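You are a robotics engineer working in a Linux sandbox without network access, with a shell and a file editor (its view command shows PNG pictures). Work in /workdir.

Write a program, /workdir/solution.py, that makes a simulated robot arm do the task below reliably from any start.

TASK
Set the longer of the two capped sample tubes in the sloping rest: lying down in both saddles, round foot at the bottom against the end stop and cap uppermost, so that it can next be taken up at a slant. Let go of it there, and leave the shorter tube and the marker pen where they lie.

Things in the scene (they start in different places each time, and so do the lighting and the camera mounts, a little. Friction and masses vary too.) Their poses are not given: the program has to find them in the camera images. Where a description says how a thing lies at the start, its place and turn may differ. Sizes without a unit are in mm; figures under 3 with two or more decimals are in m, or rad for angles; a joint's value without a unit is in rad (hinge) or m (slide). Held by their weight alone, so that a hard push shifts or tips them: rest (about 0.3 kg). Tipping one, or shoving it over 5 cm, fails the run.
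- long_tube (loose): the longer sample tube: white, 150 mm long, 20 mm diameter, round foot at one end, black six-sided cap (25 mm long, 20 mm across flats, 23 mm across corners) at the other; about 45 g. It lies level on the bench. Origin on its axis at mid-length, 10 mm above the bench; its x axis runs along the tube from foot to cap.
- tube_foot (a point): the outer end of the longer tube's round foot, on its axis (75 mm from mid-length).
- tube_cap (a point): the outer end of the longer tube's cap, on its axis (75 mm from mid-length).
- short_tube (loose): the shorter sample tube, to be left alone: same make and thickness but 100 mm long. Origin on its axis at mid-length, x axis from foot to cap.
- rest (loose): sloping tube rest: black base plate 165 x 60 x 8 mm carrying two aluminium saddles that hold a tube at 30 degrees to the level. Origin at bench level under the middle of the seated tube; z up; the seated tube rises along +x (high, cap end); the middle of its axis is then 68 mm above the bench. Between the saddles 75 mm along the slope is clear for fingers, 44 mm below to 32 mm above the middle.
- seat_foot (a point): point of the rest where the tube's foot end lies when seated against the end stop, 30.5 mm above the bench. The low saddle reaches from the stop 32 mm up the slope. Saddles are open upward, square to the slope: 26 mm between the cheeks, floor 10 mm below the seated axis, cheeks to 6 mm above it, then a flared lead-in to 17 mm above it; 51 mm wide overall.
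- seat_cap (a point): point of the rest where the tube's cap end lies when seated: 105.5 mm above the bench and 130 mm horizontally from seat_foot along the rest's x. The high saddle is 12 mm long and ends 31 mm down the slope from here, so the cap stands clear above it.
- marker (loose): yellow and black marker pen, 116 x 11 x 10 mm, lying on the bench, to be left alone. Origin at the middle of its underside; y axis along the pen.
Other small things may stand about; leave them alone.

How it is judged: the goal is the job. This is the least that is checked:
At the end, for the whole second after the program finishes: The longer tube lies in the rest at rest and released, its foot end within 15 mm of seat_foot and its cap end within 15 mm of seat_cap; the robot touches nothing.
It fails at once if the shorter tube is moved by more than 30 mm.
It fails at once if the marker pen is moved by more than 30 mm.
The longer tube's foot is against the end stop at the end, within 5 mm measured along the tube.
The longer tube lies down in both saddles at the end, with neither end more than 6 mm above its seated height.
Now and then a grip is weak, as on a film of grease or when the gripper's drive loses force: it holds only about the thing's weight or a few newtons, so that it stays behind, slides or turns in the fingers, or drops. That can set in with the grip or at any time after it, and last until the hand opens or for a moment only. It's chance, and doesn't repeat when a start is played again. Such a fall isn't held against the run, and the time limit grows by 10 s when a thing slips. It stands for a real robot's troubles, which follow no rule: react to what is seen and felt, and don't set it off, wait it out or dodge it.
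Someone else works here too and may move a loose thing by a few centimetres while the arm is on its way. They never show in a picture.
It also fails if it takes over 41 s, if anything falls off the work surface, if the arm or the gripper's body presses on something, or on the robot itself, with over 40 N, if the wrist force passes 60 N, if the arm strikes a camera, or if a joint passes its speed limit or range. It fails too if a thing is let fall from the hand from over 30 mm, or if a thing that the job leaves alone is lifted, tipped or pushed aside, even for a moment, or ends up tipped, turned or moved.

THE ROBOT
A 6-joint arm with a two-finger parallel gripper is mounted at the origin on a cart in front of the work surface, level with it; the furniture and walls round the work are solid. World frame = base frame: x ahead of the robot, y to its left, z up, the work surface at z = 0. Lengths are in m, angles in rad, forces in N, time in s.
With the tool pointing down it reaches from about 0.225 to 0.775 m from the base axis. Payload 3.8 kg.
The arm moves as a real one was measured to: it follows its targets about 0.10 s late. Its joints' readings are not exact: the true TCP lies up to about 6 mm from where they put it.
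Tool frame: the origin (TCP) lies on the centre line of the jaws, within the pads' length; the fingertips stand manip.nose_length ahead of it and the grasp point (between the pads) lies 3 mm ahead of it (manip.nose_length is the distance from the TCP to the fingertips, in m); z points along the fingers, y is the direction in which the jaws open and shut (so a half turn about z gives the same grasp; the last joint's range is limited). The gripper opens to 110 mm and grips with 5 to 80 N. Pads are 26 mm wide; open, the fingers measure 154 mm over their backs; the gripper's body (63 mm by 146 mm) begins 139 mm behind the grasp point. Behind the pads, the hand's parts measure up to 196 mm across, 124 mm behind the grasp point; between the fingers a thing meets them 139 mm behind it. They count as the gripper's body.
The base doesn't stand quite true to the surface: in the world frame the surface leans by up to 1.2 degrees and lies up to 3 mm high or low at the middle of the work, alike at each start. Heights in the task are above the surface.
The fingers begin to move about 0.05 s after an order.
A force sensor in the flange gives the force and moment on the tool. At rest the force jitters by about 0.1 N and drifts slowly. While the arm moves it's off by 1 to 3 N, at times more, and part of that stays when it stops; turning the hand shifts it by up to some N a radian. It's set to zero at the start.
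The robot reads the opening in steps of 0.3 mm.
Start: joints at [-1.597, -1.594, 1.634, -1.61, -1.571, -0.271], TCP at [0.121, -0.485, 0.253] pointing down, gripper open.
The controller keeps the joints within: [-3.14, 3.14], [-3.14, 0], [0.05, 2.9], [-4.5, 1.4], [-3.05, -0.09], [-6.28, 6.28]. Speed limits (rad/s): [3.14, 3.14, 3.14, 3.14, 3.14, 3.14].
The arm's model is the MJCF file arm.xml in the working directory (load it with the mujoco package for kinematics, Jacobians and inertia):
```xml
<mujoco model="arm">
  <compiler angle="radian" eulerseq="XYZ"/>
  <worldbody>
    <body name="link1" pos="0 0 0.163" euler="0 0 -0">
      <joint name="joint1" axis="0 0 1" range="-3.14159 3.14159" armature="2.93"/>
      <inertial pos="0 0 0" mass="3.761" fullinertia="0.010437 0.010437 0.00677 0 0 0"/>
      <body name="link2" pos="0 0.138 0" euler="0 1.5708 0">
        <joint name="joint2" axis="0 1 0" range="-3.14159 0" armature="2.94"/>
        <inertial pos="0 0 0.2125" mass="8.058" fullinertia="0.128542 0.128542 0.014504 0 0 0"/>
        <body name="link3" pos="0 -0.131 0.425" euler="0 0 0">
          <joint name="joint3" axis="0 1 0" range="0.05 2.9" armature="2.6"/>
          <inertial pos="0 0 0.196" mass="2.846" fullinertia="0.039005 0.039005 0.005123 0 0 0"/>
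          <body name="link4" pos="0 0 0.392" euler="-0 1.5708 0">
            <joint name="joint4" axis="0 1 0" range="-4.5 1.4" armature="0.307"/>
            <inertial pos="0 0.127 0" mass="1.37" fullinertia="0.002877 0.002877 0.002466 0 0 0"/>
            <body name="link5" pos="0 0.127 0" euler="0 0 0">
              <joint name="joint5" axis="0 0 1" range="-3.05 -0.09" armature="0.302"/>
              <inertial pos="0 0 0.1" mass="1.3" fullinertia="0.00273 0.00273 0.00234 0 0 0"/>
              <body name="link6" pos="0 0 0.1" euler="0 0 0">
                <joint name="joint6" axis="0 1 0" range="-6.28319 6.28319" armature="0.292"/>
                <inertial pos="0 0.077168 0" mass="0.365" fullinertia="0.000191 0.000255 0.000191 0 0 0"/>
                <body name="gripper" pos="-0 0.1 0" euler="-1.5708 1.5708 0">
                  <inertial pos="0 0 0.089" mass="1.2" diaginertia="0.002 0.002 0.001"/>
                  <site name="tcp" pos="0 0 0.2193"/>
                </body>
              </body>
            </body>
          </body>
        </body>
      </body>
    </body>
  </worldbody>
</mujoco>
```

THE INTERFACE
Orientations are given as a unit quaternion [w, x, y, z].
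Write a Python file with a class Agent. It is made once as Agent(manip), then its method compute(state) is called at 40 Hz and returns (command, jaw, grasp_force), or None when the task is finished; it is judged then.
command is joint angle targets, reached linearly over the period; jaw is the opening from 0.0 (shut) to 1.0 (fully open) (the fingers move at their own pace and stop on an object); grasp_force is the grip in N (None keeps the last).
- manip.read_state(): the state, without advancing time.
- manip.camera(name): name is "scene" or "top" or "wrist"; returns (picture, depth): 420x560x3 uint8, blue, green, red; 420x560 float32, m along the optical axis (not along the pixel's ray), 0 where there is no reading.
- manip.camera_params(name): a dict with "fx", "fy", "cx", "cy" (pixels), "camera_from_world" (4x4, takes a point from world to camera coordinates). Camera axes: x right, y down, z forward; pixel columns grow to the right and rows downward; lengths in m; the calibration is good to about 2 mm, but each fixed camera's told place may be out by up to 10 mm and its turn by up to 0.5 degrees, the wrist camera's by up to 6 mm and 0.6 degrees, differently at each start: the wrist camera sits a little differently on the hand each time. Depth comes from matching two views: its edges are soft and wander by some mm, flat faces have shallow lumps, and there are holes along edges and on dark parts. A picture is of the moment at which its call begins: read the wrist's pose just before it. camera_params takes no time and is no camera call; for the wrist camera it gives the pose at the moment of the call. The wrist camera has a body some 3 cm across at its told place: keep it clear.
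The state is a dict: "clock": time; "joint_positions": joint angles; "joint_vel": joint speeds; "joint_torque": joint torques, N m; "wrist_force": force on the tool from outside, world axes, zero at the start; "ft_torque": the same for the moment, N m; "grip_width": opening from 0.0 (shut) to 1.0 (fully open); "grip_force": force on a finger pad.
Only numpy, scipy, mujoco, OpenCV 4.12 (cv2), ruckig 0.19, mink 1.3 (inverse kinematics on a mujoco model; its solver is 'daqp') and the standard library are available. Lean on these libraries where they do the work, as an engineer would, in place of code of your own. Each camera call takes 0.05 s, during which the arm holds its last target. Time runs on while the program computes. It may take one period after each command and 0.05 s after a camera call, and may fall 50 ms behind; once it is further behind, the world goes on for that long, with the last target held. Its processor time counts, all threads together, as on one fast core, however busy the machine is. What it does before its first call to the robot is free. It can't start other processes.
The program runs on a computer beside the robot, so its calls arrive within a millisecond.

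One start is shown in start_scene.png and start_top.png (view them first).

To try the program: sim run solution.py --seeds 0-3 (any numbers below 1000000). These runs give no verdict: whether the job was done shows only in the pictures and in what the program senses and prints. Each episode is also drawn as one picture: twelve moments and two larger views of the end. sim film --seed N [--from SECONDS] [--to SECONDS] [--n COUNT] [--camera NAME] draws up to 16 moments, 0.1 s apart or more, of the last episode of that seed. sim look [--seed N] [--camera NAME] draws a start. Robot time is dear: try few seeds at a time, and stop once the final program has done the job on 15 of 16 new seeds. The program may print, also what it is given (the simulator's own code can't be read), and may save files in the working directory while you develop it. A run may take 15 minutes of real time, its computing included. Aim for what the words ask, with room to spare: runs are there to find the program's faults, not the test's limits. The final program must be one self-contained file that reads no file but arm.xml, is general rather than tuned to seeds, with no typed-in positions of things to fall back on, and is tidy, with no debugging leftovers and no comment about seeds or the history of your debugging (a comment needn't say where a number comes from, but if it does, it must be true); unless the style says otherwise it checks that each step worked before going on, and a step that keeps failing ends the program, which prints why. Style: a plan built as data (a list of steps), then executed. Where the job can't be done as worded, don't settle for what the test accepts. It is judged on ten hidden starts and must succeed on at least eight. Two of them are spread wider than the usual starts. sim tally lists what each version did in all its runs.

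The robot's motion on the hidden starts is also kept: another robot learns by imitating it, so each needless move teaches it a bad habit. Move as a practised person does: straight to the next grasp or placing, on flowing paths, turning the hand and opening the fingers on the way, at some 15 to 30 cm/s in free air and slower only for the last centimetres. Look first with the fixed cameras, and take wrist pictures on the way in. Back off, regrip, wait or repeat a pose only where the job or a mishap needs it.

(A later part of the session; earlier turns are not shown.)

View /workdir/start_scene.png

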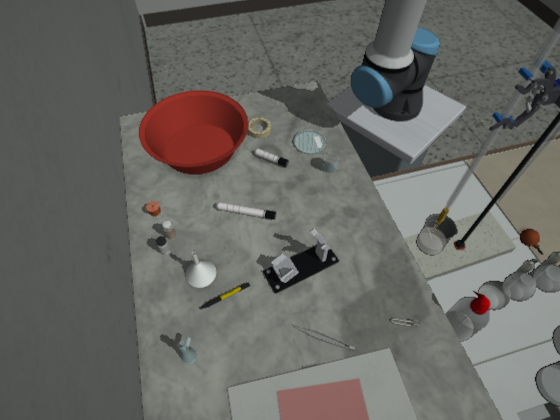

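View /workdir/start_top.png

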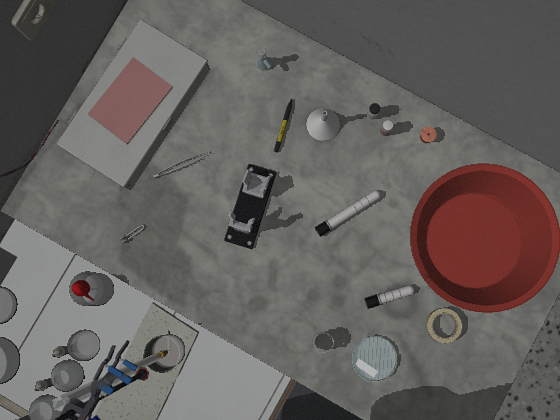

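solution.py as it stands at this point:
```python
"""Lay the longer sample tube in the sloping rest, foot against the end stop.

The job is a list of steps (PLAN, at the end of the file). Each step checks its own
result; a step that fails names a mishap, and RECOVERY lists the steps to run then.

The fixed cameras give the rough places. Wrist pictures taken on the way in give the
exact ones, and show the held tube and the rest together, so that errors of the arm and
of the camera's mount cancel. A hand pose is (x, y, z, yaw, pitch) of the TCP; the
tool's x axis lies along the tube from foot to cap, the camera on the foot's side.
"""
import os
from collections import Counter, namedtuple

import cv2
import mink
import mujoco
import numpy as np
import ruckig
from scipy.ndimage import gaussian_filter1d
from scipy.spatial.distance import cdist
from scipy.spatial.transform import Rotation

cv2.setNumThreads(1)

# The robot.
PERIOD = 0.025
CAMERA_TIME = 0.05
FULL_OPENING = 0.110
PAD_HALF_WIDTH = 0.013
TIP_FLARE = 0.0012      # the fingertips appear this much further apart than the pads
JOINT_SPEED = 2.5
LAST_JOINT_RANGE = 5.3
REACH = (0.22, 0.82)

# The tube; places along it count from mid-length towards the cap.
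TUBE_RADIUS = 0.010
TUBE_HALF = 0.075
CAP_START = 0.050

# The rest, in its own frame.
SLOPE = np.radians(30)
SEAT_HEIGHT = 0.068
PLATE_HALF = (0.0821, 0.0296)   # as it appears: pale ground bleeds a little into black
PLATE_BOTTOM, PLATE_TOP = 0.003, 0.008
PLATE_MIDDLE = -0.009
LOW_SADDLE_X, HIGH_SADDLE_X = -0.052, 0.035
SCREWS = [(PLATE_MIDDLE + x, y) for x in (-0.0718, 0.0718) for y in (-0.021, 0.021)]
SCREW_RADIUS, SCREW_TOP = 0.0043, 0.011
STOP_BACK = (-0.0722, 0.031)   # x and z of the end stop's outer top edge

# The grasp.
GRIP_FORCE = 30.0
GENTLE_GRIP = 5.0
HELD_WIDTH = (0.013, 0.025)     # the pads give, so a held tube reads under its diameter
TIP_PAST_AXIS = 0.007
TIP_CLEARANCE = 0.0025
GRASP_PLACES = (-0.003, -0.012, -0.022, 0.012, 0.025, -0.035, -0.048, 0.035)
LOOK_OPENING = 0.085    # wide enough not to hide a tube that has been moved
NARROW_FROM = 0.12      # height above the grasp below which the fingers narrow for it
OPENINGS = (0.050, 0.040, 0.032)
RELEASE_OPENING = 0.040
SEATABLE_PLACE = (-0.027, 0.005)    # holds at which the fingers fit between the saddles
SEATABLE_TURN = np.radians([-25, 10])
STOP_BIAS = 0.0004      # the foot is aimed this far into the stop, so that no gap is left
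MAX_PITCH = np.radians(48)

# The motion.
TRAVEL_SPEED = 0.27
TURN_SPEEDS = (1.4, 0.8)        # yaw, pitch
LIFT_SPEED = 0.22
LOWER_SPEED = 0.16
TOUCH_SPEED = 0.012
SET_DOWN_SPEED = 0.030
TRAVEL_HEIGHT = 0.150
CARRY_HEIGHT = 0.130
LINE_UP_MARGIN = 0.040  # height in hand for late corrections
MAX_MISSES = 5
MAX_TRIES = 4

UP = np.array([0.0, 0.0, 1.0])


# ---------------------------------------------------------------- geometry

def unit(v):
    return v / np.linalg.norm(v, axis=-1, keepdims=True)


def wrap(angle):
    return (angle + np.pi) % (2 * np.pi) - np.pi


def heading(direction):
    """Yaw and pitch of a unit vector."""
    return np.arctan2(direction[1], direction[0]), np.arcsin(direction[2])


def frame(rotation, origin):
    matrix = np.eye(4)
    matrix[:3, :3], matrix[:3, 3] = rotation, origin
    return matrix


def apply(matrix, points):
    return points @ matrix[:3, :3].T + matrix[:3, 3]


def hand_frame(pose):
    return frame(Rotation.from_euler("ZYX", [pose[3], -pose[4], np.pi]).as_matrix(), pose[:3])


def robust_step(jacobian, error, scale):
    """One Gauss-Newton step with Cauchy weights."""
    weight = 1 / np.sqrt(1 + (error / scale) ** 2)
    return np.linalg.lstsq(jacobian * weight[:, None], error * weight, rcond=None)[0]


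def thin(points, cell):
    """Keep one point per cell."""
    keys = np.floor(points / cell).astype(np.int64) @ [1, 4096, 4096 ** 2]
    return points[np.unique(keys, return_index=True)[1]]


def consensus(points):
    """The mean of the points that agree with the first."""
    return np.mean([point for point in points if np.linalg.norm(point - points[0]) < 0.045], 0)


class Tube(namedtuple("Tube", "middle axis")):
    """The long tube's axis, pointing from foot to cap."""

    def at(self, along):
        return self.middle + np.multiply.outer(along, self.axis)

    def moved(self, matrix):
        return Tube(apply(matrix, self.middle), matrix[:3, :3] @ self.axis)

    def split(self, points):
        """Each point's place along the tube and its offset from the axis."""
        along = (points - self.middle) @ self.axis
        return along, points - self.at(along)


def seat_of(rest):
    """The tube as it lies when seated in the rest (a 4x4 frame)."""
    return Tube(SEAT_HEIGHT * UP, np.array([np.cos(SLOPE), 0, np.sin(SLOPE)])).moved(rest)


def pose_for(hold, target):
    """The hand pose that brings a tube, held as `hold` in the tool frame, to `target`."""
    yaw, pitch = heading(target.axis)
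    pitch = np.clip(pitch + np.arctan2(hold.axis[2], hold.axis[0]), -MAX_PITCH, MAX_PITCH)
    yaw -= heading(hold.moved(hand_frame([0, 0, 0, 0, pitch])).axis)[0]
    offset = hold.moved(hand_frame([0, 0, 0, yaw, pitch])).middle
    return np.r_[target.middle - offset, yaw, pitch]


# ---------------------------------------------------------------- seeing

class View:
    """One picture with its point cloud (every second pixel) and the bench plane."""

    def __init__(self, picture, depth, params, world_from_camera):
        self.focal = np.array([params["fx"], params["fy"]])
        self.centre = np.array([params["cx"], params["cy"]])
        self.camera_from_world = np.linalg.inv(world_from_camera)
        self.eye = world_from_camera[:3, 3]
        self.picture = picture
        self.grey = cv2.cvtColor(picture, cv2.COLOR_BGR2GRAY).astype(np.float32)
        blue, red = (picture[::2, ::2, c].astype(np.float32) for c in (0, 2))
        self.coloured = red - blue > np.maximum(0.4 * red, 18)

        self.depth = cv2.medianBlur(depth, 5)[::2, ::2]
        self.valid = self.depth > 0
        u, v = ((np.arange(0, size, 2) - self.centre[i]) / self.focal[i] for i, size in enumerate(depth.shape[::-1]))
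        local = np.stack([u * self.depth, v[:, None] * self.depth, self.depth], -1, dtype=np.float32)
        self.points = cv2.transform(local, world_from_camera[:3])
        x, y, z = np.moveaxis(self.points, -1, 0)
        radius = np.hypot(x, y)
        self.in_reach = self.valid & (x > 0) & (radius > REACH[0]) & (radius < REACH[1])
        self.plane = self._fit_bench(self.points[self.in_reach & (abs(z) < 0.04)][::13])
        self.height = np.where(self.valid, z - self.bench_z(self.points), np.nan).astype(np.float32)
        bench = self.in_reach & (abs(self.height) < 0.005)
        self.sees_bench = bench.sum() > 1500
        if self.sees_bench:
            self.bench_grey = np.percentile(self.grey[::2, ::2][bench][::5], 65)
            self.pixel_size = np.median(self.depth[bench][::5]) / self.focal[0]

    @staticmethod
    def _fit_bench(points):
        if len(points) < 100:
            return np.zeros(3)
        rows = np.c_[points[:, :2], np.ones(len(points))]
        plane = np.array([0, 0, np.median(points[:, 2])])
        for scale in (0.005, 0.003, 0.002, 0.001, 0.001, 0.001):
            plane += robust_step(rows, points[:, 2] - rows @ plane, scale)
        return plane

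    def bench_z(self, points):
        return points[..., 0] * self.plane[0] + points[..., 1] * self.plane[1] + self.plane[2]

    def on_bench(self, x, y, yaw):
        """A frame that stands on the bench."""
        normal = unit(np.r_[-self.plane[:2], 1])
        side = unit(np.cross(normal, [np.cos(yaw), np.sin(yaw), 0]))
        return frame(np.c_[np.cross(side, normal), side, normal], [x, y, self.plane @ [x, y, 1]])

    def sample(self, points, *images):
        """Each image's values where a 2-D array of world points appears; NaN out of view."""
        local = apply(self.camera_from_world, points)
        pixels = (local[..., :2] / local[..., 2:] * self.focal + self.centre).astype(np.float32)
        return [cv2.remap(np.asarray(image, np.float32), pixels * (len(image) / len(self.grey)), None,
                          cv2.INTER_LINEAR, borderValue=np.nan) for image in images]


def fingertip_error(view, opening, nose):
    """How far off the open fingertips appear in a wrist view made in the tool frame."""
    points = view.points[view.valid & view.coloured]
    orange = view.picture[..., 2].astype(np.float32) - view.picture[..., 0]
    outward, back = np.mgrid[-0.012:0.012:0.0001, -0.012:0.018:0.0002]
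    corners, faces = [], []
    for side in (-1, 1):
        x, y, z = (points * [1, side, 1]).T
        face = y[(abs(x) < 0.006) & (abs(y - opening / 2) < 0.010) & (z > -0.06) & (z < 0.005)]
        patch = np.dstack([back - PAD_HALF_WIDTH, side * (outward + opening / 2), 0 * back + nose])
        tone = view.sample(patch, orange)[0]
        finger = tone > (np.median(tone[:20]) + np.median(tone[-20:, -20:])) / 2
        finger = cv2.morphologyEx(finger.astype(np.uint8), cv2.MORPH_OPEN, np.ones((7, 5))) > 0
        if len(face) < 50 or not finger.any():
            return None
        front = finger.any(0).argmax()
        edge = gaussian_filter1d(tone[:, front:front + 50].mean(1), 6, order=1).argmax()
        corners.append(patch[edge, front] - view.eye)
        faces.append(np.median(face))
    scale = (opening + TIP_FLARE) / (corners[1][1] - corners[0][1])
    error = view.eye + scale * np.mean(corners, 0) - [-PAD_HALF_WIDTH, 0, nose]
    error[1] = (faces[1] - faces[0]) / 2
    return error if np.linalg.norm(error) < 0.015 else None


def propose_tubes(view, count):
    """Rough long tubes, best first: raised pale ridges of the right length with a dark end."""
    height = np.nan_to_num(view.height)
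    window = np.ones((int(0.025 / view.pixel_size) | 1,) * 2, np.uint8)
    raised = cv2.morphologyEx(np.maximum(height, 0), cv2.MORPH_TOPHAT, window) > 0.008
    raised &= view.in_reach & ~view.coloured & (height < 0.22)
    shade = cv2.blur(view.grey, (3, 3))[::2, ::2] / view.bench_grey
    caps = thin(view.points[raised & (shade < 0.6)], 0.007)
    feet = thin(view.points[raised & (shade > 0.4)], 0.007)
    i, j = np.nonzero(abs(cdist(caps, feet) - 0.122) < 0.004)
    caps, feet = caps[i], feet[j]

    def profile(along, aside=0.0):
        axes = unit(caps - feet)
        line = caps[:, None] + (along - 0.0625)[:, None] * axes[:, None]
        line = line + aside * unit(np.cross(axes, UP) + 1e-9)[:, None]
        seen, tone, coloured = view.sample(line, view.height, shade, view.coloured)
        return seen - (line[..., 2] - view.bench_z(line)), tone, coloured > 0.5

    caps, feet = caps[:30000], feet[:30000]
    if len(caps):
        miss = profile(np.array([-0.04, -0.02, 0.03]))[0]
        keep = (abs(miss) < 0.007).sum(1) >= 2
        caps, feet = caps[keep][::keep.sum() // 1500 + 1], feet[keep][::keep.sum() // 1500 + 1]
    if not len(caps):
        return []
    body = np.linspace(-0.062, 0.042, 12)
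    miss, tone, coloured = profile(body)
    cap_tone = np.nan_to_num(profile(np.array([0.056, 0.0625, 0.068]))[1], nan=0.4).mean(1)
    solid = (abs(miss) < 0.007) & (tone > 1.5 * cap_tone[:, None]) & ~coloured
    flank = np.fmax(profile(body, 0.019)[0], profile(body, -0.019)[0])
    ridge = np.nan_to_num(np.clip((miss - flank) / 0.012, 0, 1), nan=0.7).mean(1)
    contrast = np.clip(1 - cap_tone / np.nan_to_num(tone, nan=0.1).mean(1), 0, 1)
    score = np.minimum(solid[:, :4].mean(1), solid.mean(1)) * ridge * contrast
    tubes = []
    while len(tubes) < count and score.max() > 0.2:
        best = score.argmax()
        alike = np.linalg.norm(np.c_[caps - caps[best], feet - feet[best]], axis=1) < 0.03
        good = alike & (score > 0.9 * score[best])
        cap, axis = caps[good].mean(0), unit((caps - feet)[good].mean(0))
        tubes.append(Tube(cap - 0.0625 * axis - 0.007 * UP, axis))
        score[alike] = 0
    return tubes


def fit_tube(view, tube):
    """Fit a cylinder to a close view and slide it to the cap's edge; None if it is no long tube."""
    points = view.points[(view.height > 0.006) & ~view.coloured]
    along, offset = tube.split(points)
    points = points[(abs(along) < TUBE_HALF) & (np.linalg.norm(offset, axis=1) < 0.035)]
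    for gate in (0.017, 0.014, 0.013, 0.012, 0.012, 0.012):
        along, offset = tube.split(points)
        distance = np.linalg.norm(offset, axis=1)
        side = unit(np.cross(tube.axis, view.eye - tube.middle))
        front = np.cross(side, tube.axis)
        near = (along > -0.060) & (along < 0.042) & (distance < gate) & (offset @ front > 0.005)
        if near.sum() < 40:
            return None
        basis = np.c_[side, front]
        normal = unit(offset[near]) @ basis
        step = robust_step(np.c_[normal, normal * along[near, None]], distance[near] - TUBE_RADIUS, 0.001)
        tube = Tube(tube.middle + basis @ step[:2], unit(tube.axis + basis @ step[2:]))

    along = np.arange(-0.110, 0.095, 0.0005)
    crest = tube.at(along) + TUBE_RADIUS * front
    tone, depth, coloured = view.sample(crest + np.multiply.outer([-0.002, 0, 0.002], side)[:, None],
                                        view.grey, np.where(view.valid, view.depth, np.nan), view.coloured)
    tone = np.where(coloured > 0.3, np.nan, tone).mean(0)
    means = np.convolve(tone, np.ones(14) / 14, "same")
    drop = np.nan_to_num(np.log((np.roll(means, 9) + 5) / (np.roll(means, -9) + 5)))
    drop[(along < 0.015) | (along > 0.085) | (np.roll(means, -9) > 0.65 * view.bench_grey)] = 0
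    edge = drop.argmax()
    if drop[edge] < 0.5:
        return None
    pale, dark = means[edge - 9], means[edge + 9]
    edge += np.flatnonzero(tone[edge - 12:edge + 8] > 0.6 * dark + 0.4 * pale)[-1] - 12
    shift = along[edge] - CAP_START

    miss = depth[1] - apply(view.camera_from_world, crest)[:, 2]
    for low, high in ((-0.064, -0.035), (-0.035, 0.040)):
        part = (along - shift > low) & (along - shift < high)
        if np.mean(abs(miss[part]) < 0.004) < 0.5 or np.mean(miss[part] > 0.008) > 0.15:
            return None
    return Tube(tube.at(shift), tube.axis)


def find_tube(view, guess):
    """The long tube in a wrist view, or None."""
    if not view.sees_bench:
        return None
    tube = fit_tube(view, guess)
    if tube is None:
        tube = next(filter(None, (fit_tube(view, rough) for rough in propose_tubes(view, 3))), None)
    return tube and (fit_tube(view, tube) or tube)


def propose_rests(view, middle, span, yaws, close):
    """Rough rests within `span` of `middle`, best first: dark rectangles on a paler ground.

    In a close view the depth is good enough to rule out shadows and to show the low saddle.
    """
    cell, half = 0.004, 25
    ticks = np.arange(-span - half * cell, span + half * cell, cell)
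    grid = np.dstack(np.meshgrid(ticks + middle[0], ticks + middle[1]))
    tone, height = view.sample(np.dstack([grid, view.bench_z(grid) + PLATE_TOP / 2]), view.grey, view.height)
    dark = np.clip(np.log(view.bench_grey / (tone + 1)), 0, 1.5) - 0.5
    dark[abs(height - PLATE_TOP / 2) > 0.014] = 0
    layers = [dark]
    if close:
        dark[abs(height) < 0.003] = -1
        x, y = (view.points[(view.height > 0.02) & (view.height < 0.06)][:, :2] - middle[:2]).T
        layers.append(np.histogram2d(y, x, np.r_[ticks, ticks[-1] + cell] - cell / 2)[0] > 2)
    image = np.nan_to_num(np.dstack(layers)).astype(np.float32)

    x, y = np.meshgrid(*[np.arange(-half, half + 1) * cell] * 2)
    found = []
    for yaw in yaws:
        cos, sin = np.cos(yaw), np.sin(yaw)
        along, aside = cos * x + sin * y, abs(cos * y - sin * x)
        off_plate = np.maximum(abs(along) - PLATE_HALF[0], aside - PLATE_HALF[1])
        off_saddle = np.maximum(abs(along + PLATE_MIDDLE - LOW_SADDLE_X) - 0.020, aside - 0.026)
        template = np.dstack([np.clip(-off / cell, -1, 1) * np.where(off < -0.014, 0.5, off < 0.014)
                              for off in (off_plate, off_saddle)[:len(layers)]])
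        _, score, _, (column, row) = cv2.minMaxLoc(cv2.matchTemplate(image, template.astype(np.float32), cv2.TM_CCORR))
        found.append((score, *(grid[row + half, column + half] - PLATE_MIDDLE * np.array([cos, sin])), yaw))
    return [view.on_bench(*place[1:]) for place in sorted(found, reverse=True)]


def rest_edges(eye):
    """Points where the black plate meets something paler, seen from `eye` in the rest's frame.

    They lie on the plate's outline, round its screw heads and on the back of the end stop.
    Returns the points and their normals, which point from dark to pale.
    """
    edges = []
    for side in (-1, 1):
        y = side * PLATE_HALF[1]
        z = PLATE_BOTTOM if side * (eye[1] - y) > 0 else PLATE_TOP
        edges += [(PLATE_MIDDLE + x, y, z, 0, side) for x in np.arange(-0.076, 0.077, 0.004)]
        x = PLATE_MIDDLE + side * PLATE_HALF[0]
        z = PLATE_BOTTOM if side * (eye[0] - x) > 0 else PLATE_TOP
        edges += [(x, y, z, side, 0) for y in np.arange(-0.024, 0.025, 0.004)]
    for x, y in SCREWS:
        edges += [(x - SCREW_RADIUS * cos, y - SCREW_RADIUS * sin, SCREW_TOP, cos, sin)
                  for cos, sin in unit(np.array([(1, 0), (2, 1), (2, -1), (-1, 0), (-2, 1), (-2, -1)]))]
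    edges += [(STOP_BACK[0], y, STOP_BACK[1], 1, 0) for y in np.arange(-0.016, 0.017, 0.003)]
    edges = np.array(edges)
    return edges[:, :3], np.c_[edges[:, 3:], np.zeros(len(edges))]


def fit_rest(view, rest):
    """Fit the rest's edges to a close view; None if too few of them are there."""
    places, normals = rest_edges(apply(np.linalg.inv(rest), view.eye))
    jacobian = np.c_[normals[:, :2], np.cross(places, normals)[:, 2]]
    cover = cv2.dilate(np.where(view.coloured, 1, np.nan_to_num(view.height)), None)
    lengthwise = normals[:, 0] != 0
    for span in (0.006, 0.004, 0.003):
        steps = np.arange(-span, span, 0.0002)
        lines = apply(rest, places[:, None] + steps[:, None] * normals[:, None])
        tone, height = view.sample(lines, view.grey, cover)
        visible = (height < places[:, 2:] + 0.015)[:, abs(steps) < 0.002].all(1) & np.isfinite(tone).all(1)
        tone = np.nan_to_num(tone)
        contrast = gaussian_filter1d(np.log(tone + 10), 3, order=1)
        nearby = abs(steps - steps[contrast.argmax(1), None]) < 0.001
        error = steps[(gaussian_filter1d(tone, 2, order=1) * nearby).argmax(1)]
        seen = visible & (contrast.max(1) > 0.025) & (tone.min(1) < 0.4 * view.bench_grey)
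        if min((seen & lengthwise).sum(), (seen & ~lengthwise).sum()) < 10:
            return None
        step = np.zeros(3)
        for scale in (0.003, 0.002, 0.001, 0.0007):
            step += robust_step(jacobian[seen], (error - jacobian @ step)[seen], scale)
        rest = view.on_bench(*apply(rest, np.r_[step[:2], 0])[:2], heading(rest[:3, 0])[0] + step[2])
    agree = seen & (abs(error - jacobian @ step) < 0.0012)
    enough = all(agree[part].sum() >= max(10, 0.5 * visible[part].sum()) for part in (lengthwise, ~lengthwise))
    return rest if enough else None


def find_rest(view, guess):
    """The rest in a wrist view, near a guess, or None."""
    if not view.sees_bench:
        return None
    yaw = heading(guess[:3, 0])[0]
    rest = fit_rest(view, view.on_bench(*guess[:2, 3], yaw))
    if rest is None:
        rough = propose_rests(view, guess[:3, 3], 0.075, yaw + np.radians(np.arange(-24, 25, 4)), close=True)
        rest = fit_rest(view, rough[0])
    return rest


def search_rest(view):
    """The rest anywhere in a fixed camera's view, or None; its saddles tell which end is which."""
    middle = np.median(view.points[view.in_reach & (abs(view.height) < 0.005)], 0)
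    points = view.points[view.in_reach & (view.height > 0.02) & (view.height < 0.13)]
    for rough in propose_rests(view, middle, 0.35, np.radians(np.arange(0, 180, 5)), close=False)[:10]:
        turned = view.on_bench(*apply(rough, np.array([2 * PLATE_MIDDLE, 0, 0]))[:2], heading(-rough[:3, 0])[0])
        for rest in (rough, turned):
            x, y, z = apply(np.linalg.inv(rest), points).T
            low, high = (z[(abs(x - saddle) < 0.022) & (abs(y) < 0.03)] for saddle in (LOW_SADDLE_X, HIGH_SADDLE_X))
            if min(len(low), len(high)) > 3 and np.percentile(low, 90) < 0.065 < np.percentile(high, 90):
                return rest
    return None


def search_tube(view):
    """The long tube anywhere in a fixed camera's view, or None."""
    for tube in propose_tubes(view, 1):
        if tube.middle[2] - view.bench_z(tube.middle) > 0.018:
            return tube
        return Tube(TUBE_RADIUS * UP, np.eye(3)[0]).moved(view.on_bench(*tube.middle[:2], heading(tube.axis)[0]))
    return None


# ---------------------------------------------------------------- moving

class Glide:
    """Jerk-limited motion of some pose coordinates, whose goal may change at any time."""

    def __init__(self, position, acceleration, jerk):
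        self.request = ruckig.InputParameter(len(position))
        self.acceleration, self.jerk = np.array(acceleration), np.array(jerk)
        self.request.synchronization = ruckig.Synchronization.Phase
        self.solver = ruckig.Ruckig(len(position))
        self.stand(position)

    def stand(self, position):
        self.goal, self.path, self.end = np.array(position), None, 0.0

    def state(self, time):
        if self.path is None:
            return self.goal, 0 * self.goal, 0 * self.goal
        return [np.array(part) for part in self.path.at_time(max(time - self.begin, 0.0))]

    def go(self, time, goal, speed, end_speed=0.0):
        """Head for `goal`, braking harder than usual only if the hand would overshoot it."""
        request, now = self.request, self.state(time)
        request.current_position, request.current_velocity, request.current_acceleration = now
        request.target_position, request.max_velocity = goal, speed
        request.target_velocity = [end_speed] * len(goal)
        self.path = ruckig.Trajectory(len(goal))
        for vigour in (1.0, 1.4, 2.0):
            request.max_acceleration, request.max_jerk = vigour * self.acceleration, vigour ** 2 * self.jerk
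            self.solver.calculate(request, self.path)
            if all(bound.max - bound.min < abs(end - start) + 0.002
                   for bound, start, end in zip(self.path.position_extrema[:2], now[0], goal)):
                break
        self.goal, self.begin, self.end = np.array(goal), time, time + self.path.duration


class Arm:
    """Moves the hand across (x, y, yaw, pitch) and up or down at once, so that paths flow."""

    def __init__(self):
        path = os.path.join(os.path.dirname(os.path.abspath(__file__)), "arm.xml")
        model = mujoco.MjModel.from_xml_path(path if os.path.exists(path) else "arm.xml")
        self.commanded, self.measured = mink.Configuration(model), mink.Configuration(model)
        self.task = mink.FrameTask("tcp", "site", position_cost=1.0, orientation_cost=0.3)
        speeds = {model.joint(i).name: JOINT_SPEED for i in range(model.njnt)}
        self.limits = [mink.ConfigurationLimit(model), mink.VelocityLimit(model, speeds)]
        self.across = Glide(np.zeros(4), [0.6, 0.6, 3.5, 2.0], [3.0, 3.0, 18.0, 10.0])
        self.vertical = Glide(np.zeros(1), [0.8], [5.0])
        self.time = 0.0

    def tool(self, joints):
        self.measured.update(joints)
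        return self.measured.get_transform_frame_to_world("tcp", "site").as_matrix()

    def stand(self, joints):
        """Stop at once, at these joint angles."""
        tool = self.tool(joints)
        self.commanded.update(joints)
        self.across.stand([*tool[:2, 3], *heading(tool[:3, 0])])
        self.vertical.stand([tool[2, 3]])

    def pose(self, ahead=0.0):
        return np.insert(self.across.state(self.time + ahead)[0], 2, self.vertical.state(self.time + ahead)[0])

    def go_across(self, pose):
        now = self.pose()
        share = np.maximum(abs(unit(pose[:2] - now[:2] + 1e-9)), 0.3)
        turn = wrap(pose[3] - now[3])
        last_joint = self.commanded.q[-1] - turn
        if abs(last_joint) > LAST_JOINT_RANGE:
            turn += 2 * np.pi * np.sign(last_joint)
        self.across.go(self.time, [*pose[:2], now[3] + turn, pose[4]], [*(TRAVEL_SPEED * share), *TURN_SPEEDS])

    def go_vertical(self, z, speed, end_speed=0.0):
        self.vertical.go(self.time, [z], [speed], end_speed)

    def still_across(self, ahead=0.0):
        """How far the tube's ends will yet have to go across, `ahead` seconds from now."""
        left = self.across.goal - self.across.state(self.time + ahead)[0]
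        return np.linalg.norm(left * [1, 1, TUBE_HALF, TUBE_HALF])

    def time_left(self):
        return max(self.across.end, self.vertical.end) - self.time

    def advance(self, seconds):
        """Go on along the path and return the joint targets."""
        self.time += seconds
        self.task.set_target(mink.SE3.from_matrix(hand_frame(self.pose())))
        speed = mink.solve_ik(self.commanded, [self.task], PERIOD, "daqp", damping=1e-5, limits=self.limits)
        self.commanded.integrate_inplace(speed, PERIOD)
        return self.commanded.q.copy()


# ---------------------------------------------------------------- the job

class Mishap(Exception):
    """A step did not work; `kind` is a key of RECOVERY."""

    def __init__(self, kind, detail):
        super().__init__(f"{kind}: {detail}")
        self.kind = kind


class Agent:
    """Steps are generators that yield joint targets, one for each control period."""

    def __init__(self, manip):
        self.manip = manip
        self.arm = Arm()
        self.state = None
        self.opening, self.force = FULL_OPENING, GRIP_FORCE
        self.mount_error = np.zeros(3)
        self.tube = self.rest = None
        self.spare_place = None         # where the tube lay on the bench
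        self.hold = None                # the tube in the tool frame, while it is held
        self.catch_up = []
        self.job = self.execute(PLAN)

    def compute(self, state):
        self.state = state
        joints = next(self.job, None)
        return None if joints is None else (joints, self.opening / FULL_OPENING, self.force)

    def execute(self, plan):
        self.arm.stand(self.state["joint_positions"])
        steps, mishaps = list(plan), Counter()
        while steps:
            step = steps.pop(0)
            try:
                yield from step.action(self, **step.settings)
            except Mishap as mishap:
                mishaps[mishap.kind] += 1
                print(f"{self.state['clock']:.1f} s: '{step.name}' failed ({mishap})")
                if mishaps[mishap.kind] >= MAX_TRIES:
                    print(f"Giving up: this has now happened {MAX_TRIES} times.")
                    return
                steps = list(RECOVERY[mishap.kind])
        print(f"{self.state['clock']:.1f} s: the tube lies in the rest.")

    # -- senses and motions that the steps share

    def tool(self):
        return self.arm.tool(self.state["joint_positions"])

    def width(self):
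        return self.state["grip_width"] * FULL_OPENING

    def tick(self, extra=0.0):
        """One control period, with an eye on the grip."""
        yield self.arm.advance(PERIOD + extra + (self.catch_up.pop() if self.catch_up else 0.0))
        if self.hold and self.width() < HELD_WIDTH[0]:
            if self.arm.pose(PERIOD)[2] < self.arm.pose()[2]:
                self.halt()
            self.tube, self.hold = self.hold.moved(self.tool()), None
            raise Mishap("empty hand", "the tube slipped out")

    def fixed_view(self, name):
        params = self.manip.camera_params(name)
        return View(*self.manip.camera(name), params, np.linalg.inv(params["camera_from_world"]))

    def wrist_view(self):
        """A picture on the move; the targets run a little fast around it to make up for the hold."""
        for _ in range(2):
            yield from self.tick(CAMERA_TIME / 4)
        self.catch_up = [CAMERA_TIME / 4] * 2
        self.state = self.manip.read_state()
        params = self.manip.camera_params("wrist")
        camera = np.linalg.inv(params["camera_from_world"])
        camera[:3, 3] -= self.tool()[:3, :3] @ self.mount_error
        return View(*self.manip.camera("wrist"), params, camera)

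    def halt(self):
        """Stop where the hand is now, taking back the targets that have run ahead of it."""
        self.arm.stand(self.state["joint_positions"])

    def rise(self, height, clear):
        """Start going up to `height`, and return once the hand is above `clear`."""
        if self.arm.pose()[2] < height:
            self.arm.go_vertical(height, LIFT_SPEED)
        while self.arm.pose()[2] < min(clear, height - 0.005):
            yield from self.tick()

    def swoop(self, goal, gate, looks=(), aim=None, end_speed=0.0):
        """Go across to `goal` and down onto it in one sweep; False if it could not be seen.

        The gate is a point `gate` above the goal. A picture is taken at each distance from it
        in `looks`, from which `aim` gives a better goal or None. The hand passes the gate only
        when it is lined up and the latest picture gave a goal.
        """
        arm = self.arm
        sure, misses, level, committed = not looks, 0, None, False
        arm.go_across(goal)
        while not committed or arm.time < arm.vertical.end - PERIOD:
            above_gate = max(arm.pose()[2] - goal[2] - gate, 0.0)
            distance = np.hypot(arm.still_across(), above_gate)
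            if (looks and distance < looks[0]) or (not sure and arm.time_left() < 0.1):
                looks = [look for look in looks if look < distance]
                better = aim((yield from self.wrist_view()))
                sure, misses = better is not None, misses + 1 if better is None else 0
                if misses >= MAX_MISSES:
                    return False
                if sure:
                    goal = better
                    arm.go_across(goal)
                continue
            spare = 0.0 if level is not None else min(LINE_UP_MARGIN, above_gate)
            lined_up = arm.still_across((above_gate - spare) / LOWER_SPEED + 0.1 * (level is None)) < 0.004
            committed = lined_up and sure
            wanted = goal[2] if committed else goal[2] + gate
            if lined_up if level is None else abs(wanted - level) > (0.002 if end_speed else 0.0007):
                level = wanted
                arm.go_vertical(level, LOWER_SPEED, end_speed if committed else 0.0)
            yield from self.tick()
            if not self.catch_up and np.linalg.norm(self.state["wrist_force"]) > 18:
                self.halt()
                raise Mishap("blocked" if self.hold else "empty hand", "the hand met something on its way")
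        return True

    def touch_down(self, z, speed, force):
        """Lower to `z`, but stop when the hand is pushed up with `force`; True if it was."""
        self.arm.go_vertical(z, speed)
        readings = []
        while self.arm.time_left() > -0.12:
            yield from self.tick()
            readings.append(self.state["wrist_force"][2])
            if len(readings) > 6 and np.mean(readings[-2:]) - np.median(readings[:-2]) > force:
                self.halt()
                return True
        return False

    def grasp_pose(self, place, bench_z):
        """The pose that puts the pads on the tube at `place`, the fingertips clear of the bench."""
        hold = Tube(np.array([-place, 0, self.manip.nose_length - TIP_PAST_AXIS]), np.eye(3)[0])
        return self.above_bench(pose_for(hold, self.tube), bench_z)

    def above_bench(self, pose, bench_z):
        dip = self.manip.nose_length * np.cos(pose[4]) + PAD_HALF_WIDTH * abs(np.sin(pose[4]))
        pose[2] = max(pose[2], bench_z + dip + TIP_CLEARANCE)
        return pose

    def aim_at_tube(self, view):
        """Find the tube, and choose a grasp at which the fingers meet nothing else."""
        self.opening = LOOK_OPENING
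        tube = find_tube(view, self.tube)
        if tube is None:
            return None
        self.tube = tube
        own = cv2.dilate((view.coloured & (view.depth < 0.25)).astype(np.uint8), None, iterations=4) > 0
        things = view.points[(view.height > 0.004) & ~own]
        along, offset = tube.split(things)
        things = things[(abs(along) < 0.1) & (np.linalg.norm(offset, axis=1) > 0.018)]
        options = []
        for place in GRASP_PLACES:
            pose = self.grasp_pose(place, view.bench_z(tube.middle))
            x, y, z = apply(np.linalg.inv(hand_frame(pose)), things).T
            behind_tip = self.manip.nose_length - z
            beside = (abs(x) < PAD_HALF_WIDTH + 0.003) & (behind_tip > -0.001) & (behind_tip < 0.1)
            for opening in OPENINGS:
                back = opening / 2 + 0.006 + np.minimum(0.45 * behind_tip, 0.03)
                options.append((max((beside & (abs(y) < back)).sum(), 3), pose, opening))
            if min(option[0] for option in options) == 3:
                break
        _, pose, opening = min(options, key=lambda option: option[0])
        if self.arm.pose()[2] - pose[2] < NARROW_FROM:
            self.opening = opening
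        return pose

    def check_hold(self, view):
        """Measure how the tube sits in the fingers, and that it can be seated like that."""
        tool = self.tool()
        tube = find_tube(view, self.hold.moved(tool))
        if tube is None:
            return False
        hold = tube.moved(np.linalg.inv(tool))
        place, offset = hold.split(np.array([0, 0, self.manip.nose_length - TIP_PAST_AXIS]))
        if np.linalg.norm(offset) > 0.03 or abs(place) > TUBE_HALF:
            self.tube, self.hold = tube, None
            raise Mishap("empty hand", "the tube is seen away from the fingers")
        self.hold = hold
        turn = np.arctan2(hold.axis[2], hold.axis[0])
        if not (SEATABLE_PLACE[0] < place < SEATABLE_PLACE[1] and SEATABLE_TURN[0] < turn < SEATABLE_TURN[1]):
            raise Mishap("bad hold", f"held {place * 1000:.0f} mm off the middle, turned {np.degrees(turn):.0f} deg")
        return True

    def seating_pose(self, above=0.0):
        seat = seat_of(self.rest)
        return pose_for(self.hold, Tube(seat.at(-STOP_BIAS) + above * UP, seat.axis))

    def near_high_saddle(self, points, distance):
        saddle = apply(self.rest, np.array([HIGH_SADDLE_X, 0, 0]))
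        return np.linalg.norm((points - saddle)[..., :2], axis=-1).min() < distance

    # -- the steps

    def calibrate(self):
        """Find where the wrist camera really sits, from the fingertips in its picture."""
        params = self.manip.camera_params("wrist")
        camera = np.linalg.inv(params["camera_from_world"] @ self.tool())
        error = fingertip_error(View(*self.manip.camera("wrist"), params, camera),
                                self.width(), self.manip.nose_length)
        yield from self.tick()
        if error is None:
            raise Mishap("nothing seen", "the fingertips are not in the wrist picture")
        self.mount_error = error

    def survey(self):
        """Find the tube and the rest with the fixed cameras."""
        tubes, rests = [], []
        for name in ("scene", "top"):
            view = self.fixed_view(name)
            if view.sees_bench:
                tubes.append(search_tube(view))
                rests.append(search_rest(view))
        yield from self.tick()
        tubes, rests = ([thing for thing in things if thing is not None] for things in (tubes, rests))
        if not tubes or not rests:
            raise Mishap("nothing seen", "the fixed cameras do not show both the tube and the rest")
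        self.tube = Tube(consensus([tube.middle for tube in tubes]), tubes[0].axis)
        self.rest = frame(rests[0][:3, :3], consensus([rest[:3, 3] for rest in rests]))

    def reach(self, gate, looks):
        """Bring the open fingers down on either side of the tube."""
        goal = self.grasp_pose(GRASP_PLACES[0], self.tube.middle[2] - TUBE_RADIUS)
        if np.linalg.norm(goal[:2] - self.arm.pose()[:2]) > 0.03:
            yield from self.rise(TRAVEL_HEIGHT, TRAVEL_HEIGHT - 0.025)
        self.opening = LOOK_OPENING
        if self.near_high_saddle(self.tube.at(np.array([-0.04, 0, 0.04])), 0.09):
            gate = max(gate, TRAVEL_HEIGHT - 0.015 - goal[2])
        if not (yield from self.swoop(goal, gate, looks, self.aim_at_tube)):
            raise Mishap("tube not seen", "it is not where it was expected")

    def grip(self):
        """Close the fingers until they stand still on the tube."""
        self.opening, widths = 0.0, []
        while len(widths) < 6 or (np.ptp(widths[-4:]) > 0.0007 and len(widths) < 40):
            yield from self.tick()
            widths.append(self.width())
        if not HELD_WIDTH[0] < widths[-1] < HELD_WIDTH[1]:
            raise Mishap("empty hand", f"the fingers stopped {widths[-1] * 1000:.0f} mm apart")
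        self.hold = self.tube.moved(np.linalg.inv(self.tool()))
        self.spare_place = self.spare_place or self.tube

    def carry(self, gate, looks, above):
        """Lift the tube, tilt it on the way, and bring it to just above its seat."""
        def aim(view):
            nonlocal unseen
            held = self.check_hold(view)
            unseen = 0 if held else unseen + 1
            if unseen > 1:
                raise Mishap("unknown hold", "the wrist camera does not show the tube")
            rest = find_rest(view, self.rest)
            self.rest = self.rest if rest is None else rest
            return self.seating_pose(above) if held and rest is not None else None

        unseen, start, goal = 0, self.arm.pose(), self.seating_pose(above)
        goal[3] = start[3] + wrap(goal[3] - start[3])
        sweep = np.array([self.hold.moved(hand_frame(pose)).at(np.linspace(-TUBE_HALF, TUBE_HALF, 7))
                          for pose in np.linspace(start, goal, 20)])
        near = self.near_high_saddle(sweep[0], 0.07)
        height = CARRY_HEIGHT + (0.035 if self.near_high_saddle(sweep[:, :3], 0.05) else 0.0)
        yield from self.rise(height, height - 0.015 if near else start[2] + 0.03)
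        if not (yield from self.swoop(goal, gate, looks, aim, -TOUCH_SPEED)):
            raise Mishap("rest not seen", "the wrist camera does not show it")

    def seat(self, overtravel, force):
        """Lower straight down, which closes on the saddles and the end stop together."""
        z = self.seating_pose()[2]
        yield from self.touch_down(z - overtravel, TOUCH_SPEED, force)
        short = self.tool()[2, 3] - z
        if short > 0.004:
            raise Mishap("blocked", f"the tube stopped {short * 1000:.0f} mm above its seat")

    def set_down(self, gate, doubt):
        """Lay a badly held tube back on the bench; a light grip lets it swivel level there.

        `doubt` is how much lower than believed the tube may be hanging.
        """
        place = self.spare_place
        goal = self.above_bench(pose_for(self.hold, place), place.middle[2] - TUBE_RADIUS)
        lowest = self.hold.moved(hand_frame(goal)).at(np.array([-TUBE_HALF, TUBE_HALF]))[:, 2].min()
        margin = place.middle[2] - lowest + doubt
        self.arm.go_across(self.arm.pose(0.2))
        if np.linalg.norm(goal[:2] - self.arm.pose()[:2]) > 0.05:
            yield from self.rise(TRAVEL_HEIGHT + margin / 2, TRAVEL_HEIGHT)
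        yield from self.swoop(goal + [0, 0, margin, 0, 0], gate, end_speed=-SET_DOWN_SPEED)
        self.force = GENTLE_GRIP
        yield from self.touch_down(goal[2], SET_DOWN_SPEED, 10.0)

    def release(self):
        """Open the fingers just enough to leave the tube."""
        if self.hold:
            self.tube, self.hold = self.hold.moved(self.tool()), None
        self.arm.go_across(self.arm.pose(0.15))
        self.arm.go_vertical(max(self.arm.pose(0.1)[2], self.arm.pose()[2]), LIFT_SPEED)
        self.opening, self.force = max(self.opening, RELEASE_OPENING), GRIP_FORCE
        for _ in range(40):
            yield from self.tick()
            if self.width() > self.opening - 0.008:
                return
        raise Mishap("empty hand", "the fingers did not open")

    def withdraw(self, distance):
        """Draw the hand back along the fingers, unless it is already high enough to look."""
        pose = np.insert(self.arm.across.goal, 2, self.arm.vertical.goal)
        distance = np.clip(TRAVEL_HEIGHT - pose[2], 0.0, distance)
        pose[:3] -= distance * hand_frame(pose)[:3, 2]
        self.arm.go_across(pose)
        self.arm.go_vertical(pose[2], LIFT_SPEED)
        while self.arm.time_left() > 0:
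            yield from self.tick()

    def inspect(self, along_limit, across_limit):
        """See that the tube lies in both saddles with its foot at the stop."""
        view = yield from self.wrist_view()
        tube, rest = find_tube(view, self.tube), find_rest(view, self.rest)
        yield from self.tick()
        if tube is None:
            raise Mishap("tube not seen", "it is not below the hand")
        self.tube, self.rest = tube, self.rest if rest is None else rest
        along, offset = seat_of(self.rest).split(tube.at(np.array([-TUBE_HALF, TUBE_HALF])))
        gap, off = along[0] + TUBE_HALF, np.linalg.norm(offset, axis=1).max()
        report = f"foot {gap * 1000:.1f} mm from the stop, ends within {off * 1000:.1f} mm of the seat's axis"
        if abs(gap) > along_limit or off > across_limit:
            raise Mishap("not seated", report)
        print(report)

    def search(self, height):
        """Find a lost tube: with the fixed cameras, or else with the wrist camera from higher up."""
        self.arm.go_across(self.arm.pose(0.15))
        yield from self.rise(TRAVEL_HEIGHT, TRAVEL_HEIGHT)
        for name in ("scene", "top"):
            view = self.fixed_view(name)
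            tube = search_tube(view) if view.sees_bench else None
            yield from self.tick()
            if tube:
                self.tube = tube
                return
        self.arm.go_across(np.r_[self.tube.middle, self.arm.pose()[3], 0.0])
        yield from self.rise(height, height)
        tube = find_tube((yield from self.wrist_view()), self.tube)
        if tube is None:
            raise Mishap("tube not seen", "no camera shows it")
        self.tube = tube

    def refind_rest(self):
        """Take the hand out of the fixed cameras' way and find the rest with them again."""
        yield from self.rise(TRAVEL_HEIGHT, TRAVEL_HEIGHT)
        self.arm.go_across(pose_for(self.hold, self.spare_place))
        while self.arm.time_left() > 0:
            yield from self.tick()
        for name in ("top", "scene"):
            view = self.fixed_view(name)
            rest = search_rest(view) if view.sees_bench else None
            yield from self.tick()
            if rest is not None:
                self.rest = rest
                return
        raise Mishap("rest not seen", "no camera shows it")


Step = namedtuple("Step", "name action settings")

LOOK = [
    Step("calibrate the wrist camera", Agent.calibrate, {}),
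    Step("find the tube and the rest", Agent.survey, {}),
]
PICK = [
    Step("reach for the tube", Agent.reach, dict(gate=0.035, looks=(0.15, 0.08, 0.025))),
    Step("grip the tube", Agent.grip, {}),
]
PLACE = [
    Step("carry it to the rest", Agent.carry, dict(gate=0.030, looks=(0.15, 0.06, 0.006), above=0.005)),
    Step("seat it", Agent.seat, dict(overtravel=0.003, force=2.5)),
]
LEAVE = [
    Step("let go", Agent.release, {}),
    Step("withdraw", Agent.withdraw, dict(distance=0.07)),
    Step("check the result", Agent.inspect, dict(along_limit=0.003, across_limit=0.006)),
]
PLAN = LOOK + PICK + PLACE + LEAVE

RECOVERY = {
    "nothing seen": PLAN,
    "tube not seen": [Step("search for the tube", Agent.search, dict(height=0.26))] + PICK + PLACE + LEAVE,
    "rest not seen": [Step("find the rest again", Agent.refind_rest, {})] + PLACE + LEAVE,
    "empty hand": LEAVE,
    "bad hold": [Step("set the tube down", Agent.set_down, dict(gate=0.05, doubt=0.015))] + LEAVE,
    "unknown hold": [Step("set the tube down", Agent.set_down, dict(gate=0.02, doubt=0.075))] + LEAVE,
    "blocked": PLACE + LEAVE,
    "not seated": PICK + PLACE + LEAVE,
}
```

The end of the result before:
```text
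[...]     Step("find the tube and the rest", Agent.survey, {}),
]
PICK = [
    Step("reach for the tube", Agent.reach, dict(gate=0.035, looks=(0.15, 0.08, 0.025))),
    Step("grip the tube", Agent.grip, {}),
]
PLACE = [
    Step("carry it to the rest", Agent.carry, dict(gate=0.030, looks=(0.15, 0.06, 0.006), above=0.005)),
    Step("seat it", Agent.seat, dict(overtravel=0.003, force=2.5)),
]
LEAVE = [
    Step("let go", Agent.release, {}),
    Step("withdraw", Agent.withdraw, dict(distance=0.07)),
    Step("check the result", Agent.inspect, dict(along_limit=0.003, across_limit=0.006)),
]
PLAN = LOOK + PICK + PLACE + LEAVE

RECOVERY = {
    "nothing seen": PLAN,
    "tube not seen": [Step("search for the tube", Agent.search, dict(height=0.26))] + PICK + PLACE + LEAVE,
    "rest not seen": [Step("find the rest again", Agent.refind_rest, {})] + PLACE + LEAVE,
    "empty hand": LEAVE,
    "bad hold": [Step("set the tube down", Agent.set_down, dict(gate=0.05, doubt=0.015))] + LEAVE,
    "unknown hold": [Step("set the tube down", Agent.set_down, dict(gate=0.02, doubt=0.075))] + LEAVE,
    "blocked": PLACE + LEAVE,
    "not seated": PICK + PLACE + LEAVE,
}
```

```bash
cd /workdir; python - <<'E'
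s=open('solution.py').read()
def rep(a,b):
    global s
    assert a in s,a
    s=s.replace(a,b)
rep("tone[edge - 12:edge + 8] > 0.6 * dark + 0.4 * pale)[-1] - 12","tone[edge - 16:edge + 8] > 0.6 * dark + 0.4 * pale)[-1] - 16")
rep("NARROW_FROM = 0.12      # height above the grasp below which the fingers narrow for it","NARROW_FROM = 0.085     # height above the approach's gate at which the fingers narrow")
rep("def aim_at_tube(self, view):","def aim_at_tube(self, view, gate):")
rep("pose[2] < NARROW_FROM:","pose[2] < gate + NARROW_FROM:")
rep("looks, self.aim_at_tube))","looks, lambda view: self.aim_at_tube(view, gate)))")
rep('''            spare = 0.0 if level is not None else min(LINE_UP_MARGIN, above_gate)
            lined_up = arm.still_across((above_gate - spare) / LOWER_SPEED + 0.1 * (level is None)) < 0.004
            committed = lined_up and sure
            wanted = goal[2] if committed else goal[2] + gate
            if lined_up if level is None else abs(wanted - level) > (0.002 if end_speed else 0.0007):
''','''            lowering = level is not None
            drop = above_gate if lowering else max(above_gate - LINE_UP_MARGIN, 0.0) + 0.1 * LOWER_SPEED
            lined_up = arm.still_across(drop / LOWER_SPEED) < 0.004
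            committed = lined_up and sure
            wanted = goal[2] if committed else goal[2] + gate
            if (lined_up and not lowering) or (lowering and abs(wanted - level) > tolerance):
''')
rep('''not looks, 0, None, False
''','''not looks, 0, None, False
        tolerance = 0.002 if end_speed else 0.0007
''')
rep('"wrist_force"]) > 18:','"wrist_force"]) > BUMP_FORCE:')
rep("MAX_MISSES = 5","BUMP_FORCE = 18.0\nMAX_MISSES = 5")
rep("with `force`; True if it was.","with `force`.")
rep('''                self.halt()
                return True
        return False
''','''                self.halt()
                return
''')
rep("# height in hand for late corrections","# the hand lines up this far above a gate, to allow for corrections")
rep('''    i, j = np.nonzero(abs(cdist(caps, feet) - 0.122) < 0.004)
    caps, feet = caps[i], feet[j]

    def profile(along, aside=0.0):
''','''    i, j = np.nonzero(abs(cdist(caps, feet) - 0.122) < 0.004)   # mid-cap to near the foot
    caps, feet = caps[i[:30000]], feet[j[:30000]]

    def profile(along, aside=0.0):
        """Height over each candidate's crest line, shade and colour, at places along it."""
''')
rep("    caps, feet = caps[:30000], feet[:30000]\n","")
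rep("(along - 0.0625)","(along - CAP_MIDDLE)"); rep("0.056, 0.0625, 0.068","0.056, CAP_MIDDLE, 0.068"); rep("cap - 0.0625 * axis","cap - CAP_MIDDLE * axis")
rep("CAP_START = 0.050","CAP_START = 0.050\nCAP_MIDDLE = 0.0625")
rep("    along = np.arange(-0.110, 0.095, 0.0005)\n","    # The step from white to black along the crest fixes the place lengthwise.\n    along = np.arange(-0.110, 0.095, 0.0005)\n")
rep("    miss = depth[1] -","    # The body must be there all the way to the foot, which rules out the short tube.\n    miss = depth[1] -")
rep("        options = []\n","        options, stray = [], 3\n"); rep(".sum(), 3), pose",".sum(), stray), pose"); rep("options) == 3:","options) == stray:")
rep('''        path = os.path.join(os.path.dirname(os.path.abspath(__file__)), "arm.xml")
        model = mujoco.MjModel.from_xml_path(path if os.path.exists(path) else "arm.xml")
''','''        model = mujoco.MjModel.from_xml_path("arm.xml")
''')
rep("import os\n","")
open('solution.py','w').write(s)
E
cat > dev/fuzz.py <<'E'
import sys; sys.path.insert(0,'.')
from solution import *
rng=np.random.default_rng(0); bad=0;n=0
for k in range(3000):
    a=Glide(np.zeros(4),[0.6,0.6,3.5,2.0],[3.,3.,18.,10.]); v=Glide(np.zeros(1),[.8],[5.]); t=0; g=rng.normal(size=4)*[.3,.3,1,.3]; z=rng.normal()*.1
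    for i in range(12):
        now=a.state(t)[0]; share=np.maximum(abs(unit(g[:2]-now[:2]+1e-9)),.3); n+=1
        try:
            a.go(t,list(g),[*(.27*share),1.4,.8]); v.go(t,[z],[rng.choice([.16,.22])],rng.choice([0,-.012,-.03]))
            assert a.end-t<20 and np.isfinite(a.state(t+.1)[0]).all()
        except Exception as e: bad+=1; print(str(e)[:100]); break
        t+=rng.choice([.025,.1,.3,.6,1.5]); m=rng.random()
        g=a.state(t+.15)[0] if m<.15 else g+rng.normal(size=4)*rng.choice([0,1e-4,1e-3,2e-2]); z+=rng.normal()*rng.choice([0,1e-3,3e-2])
print(bad,n)
E
python dev/fuzz.py | sort | uniq -c; awk 'length>120' solution.py; sim run solution.py --seeds 100-107 | grep -v drawn
```

```text
     14 
      1 14 35910
      3 [ruckig] error in step 2 in dof: 0 for t sync: 0.000000 input: 
      1 [ruckig] error in step 2 in dof: 1 for t sync: 0.000000 input: 
      1 [ruckig] error in step 2 in dof: 1 for t sync: 0.035721 input: 
      4 [ruckig] error in step 2 in dof: 2 for t sync: 0.000000 input: 
      5 [ruckig] error in step 2 in dof: 3 for t sync: 0.000000 input: 
     14 inp.synchronization = Synchronizati
seed 100: ran (9.42 s)
  peaks (forces smoothed over 0.04 s; joint_speed as a share of its limit): {'wrist_N': 9.14, 'joint_speed': 0.44}
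  printed:
    foot -0.1 mm from the stop, ends within 0.7 mm of the seat's axis
    8.1 s: the tube lies in the rest.
seed 101: ran (9.47 s)
  peaks (forces smoothed over 0.04 s; joint_speed as a share of its limit): {'wrist_N': 9.84, 'joint_speed': 0.21}
  printed:
    foot 0.8 mm from the stop, ends within 0.4 mm of the seat's axis
    8.2 s: the tube lies in the rest.
seed 102: ran (8.6 s)
  peaks (forces smoothed over 0.04 s; joint_speed as a share of its limit): {'wrist_N': 8.76, 'joint_speed': 0.5}; upsets: ['long_tube was moved 26 mm at 1.9 s']
  printed:
    foot 0.1 mm from the stop, ends within 0.7 mm of the seat's axis
    7.3 s: the tube lies in the rest.
seed 103: ran (9.1 s)
  peaks (forces smoothed over 0.04 s; joint_speed as a share of its limit): {'wrist_N': 9.17, 'joint_speed': 0.2}; upsets: ['long_tube was moved 18 mm at 2.2 s']
  printed:
    foot 0.1 mm from the stop, ends within 0.9 mm of the seat's axis
    7.8 s: the tube lies in the rest.
seed 104: ran (8.87 s)
  peaks (forces smoothed over 0.04 s; joint_speed as a share of its limit): {'wrist_N': 9.16, 'joint_speed': 0.31}
  printed:
    foot 0.8 mm from the stop, ends within 0.5 mm of the seat's axis
    7.6 s: the tube lies in the rest.
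seed 105: ran (9.0 s)
  peaks (forces smoothed over 0.04 s; joint_speed as a share of its limit): {'wrist_N': 6.06, 'joint_speed': 0.39}; upsets: ['long_tube was moved 29 mm at 2.3 s']
  printed:
    foot -0.3 mm from the stop, ends within 0.7 mm of the seat's axis
    7.7 s: the tube lies in the rest.
seed 106: ran (9.67 s)
  peaks (forces smoothed over 0.04 s; joint_speed as a share of its limit): {'wrist_N': 6.31, 'joint_speed': 0.26}
  printed:
    foot -0.7 mm from the stop, ends within 0.9 mm of the seat's axis
    8.4 s: the tube lies in the rest.
seed 107: ran (8.62 s)
  peaks (forces smoothed over 0.04 s; joint_speed as a share of its limit): {'wrist_N': 8.91, 'joint_speed': 0.28}
  printed:
    foot 0.6 mm from the stop, ends within 0.9 mm of the seat's axis
    7.3 s: the tube lies in the rest.
8 run
```

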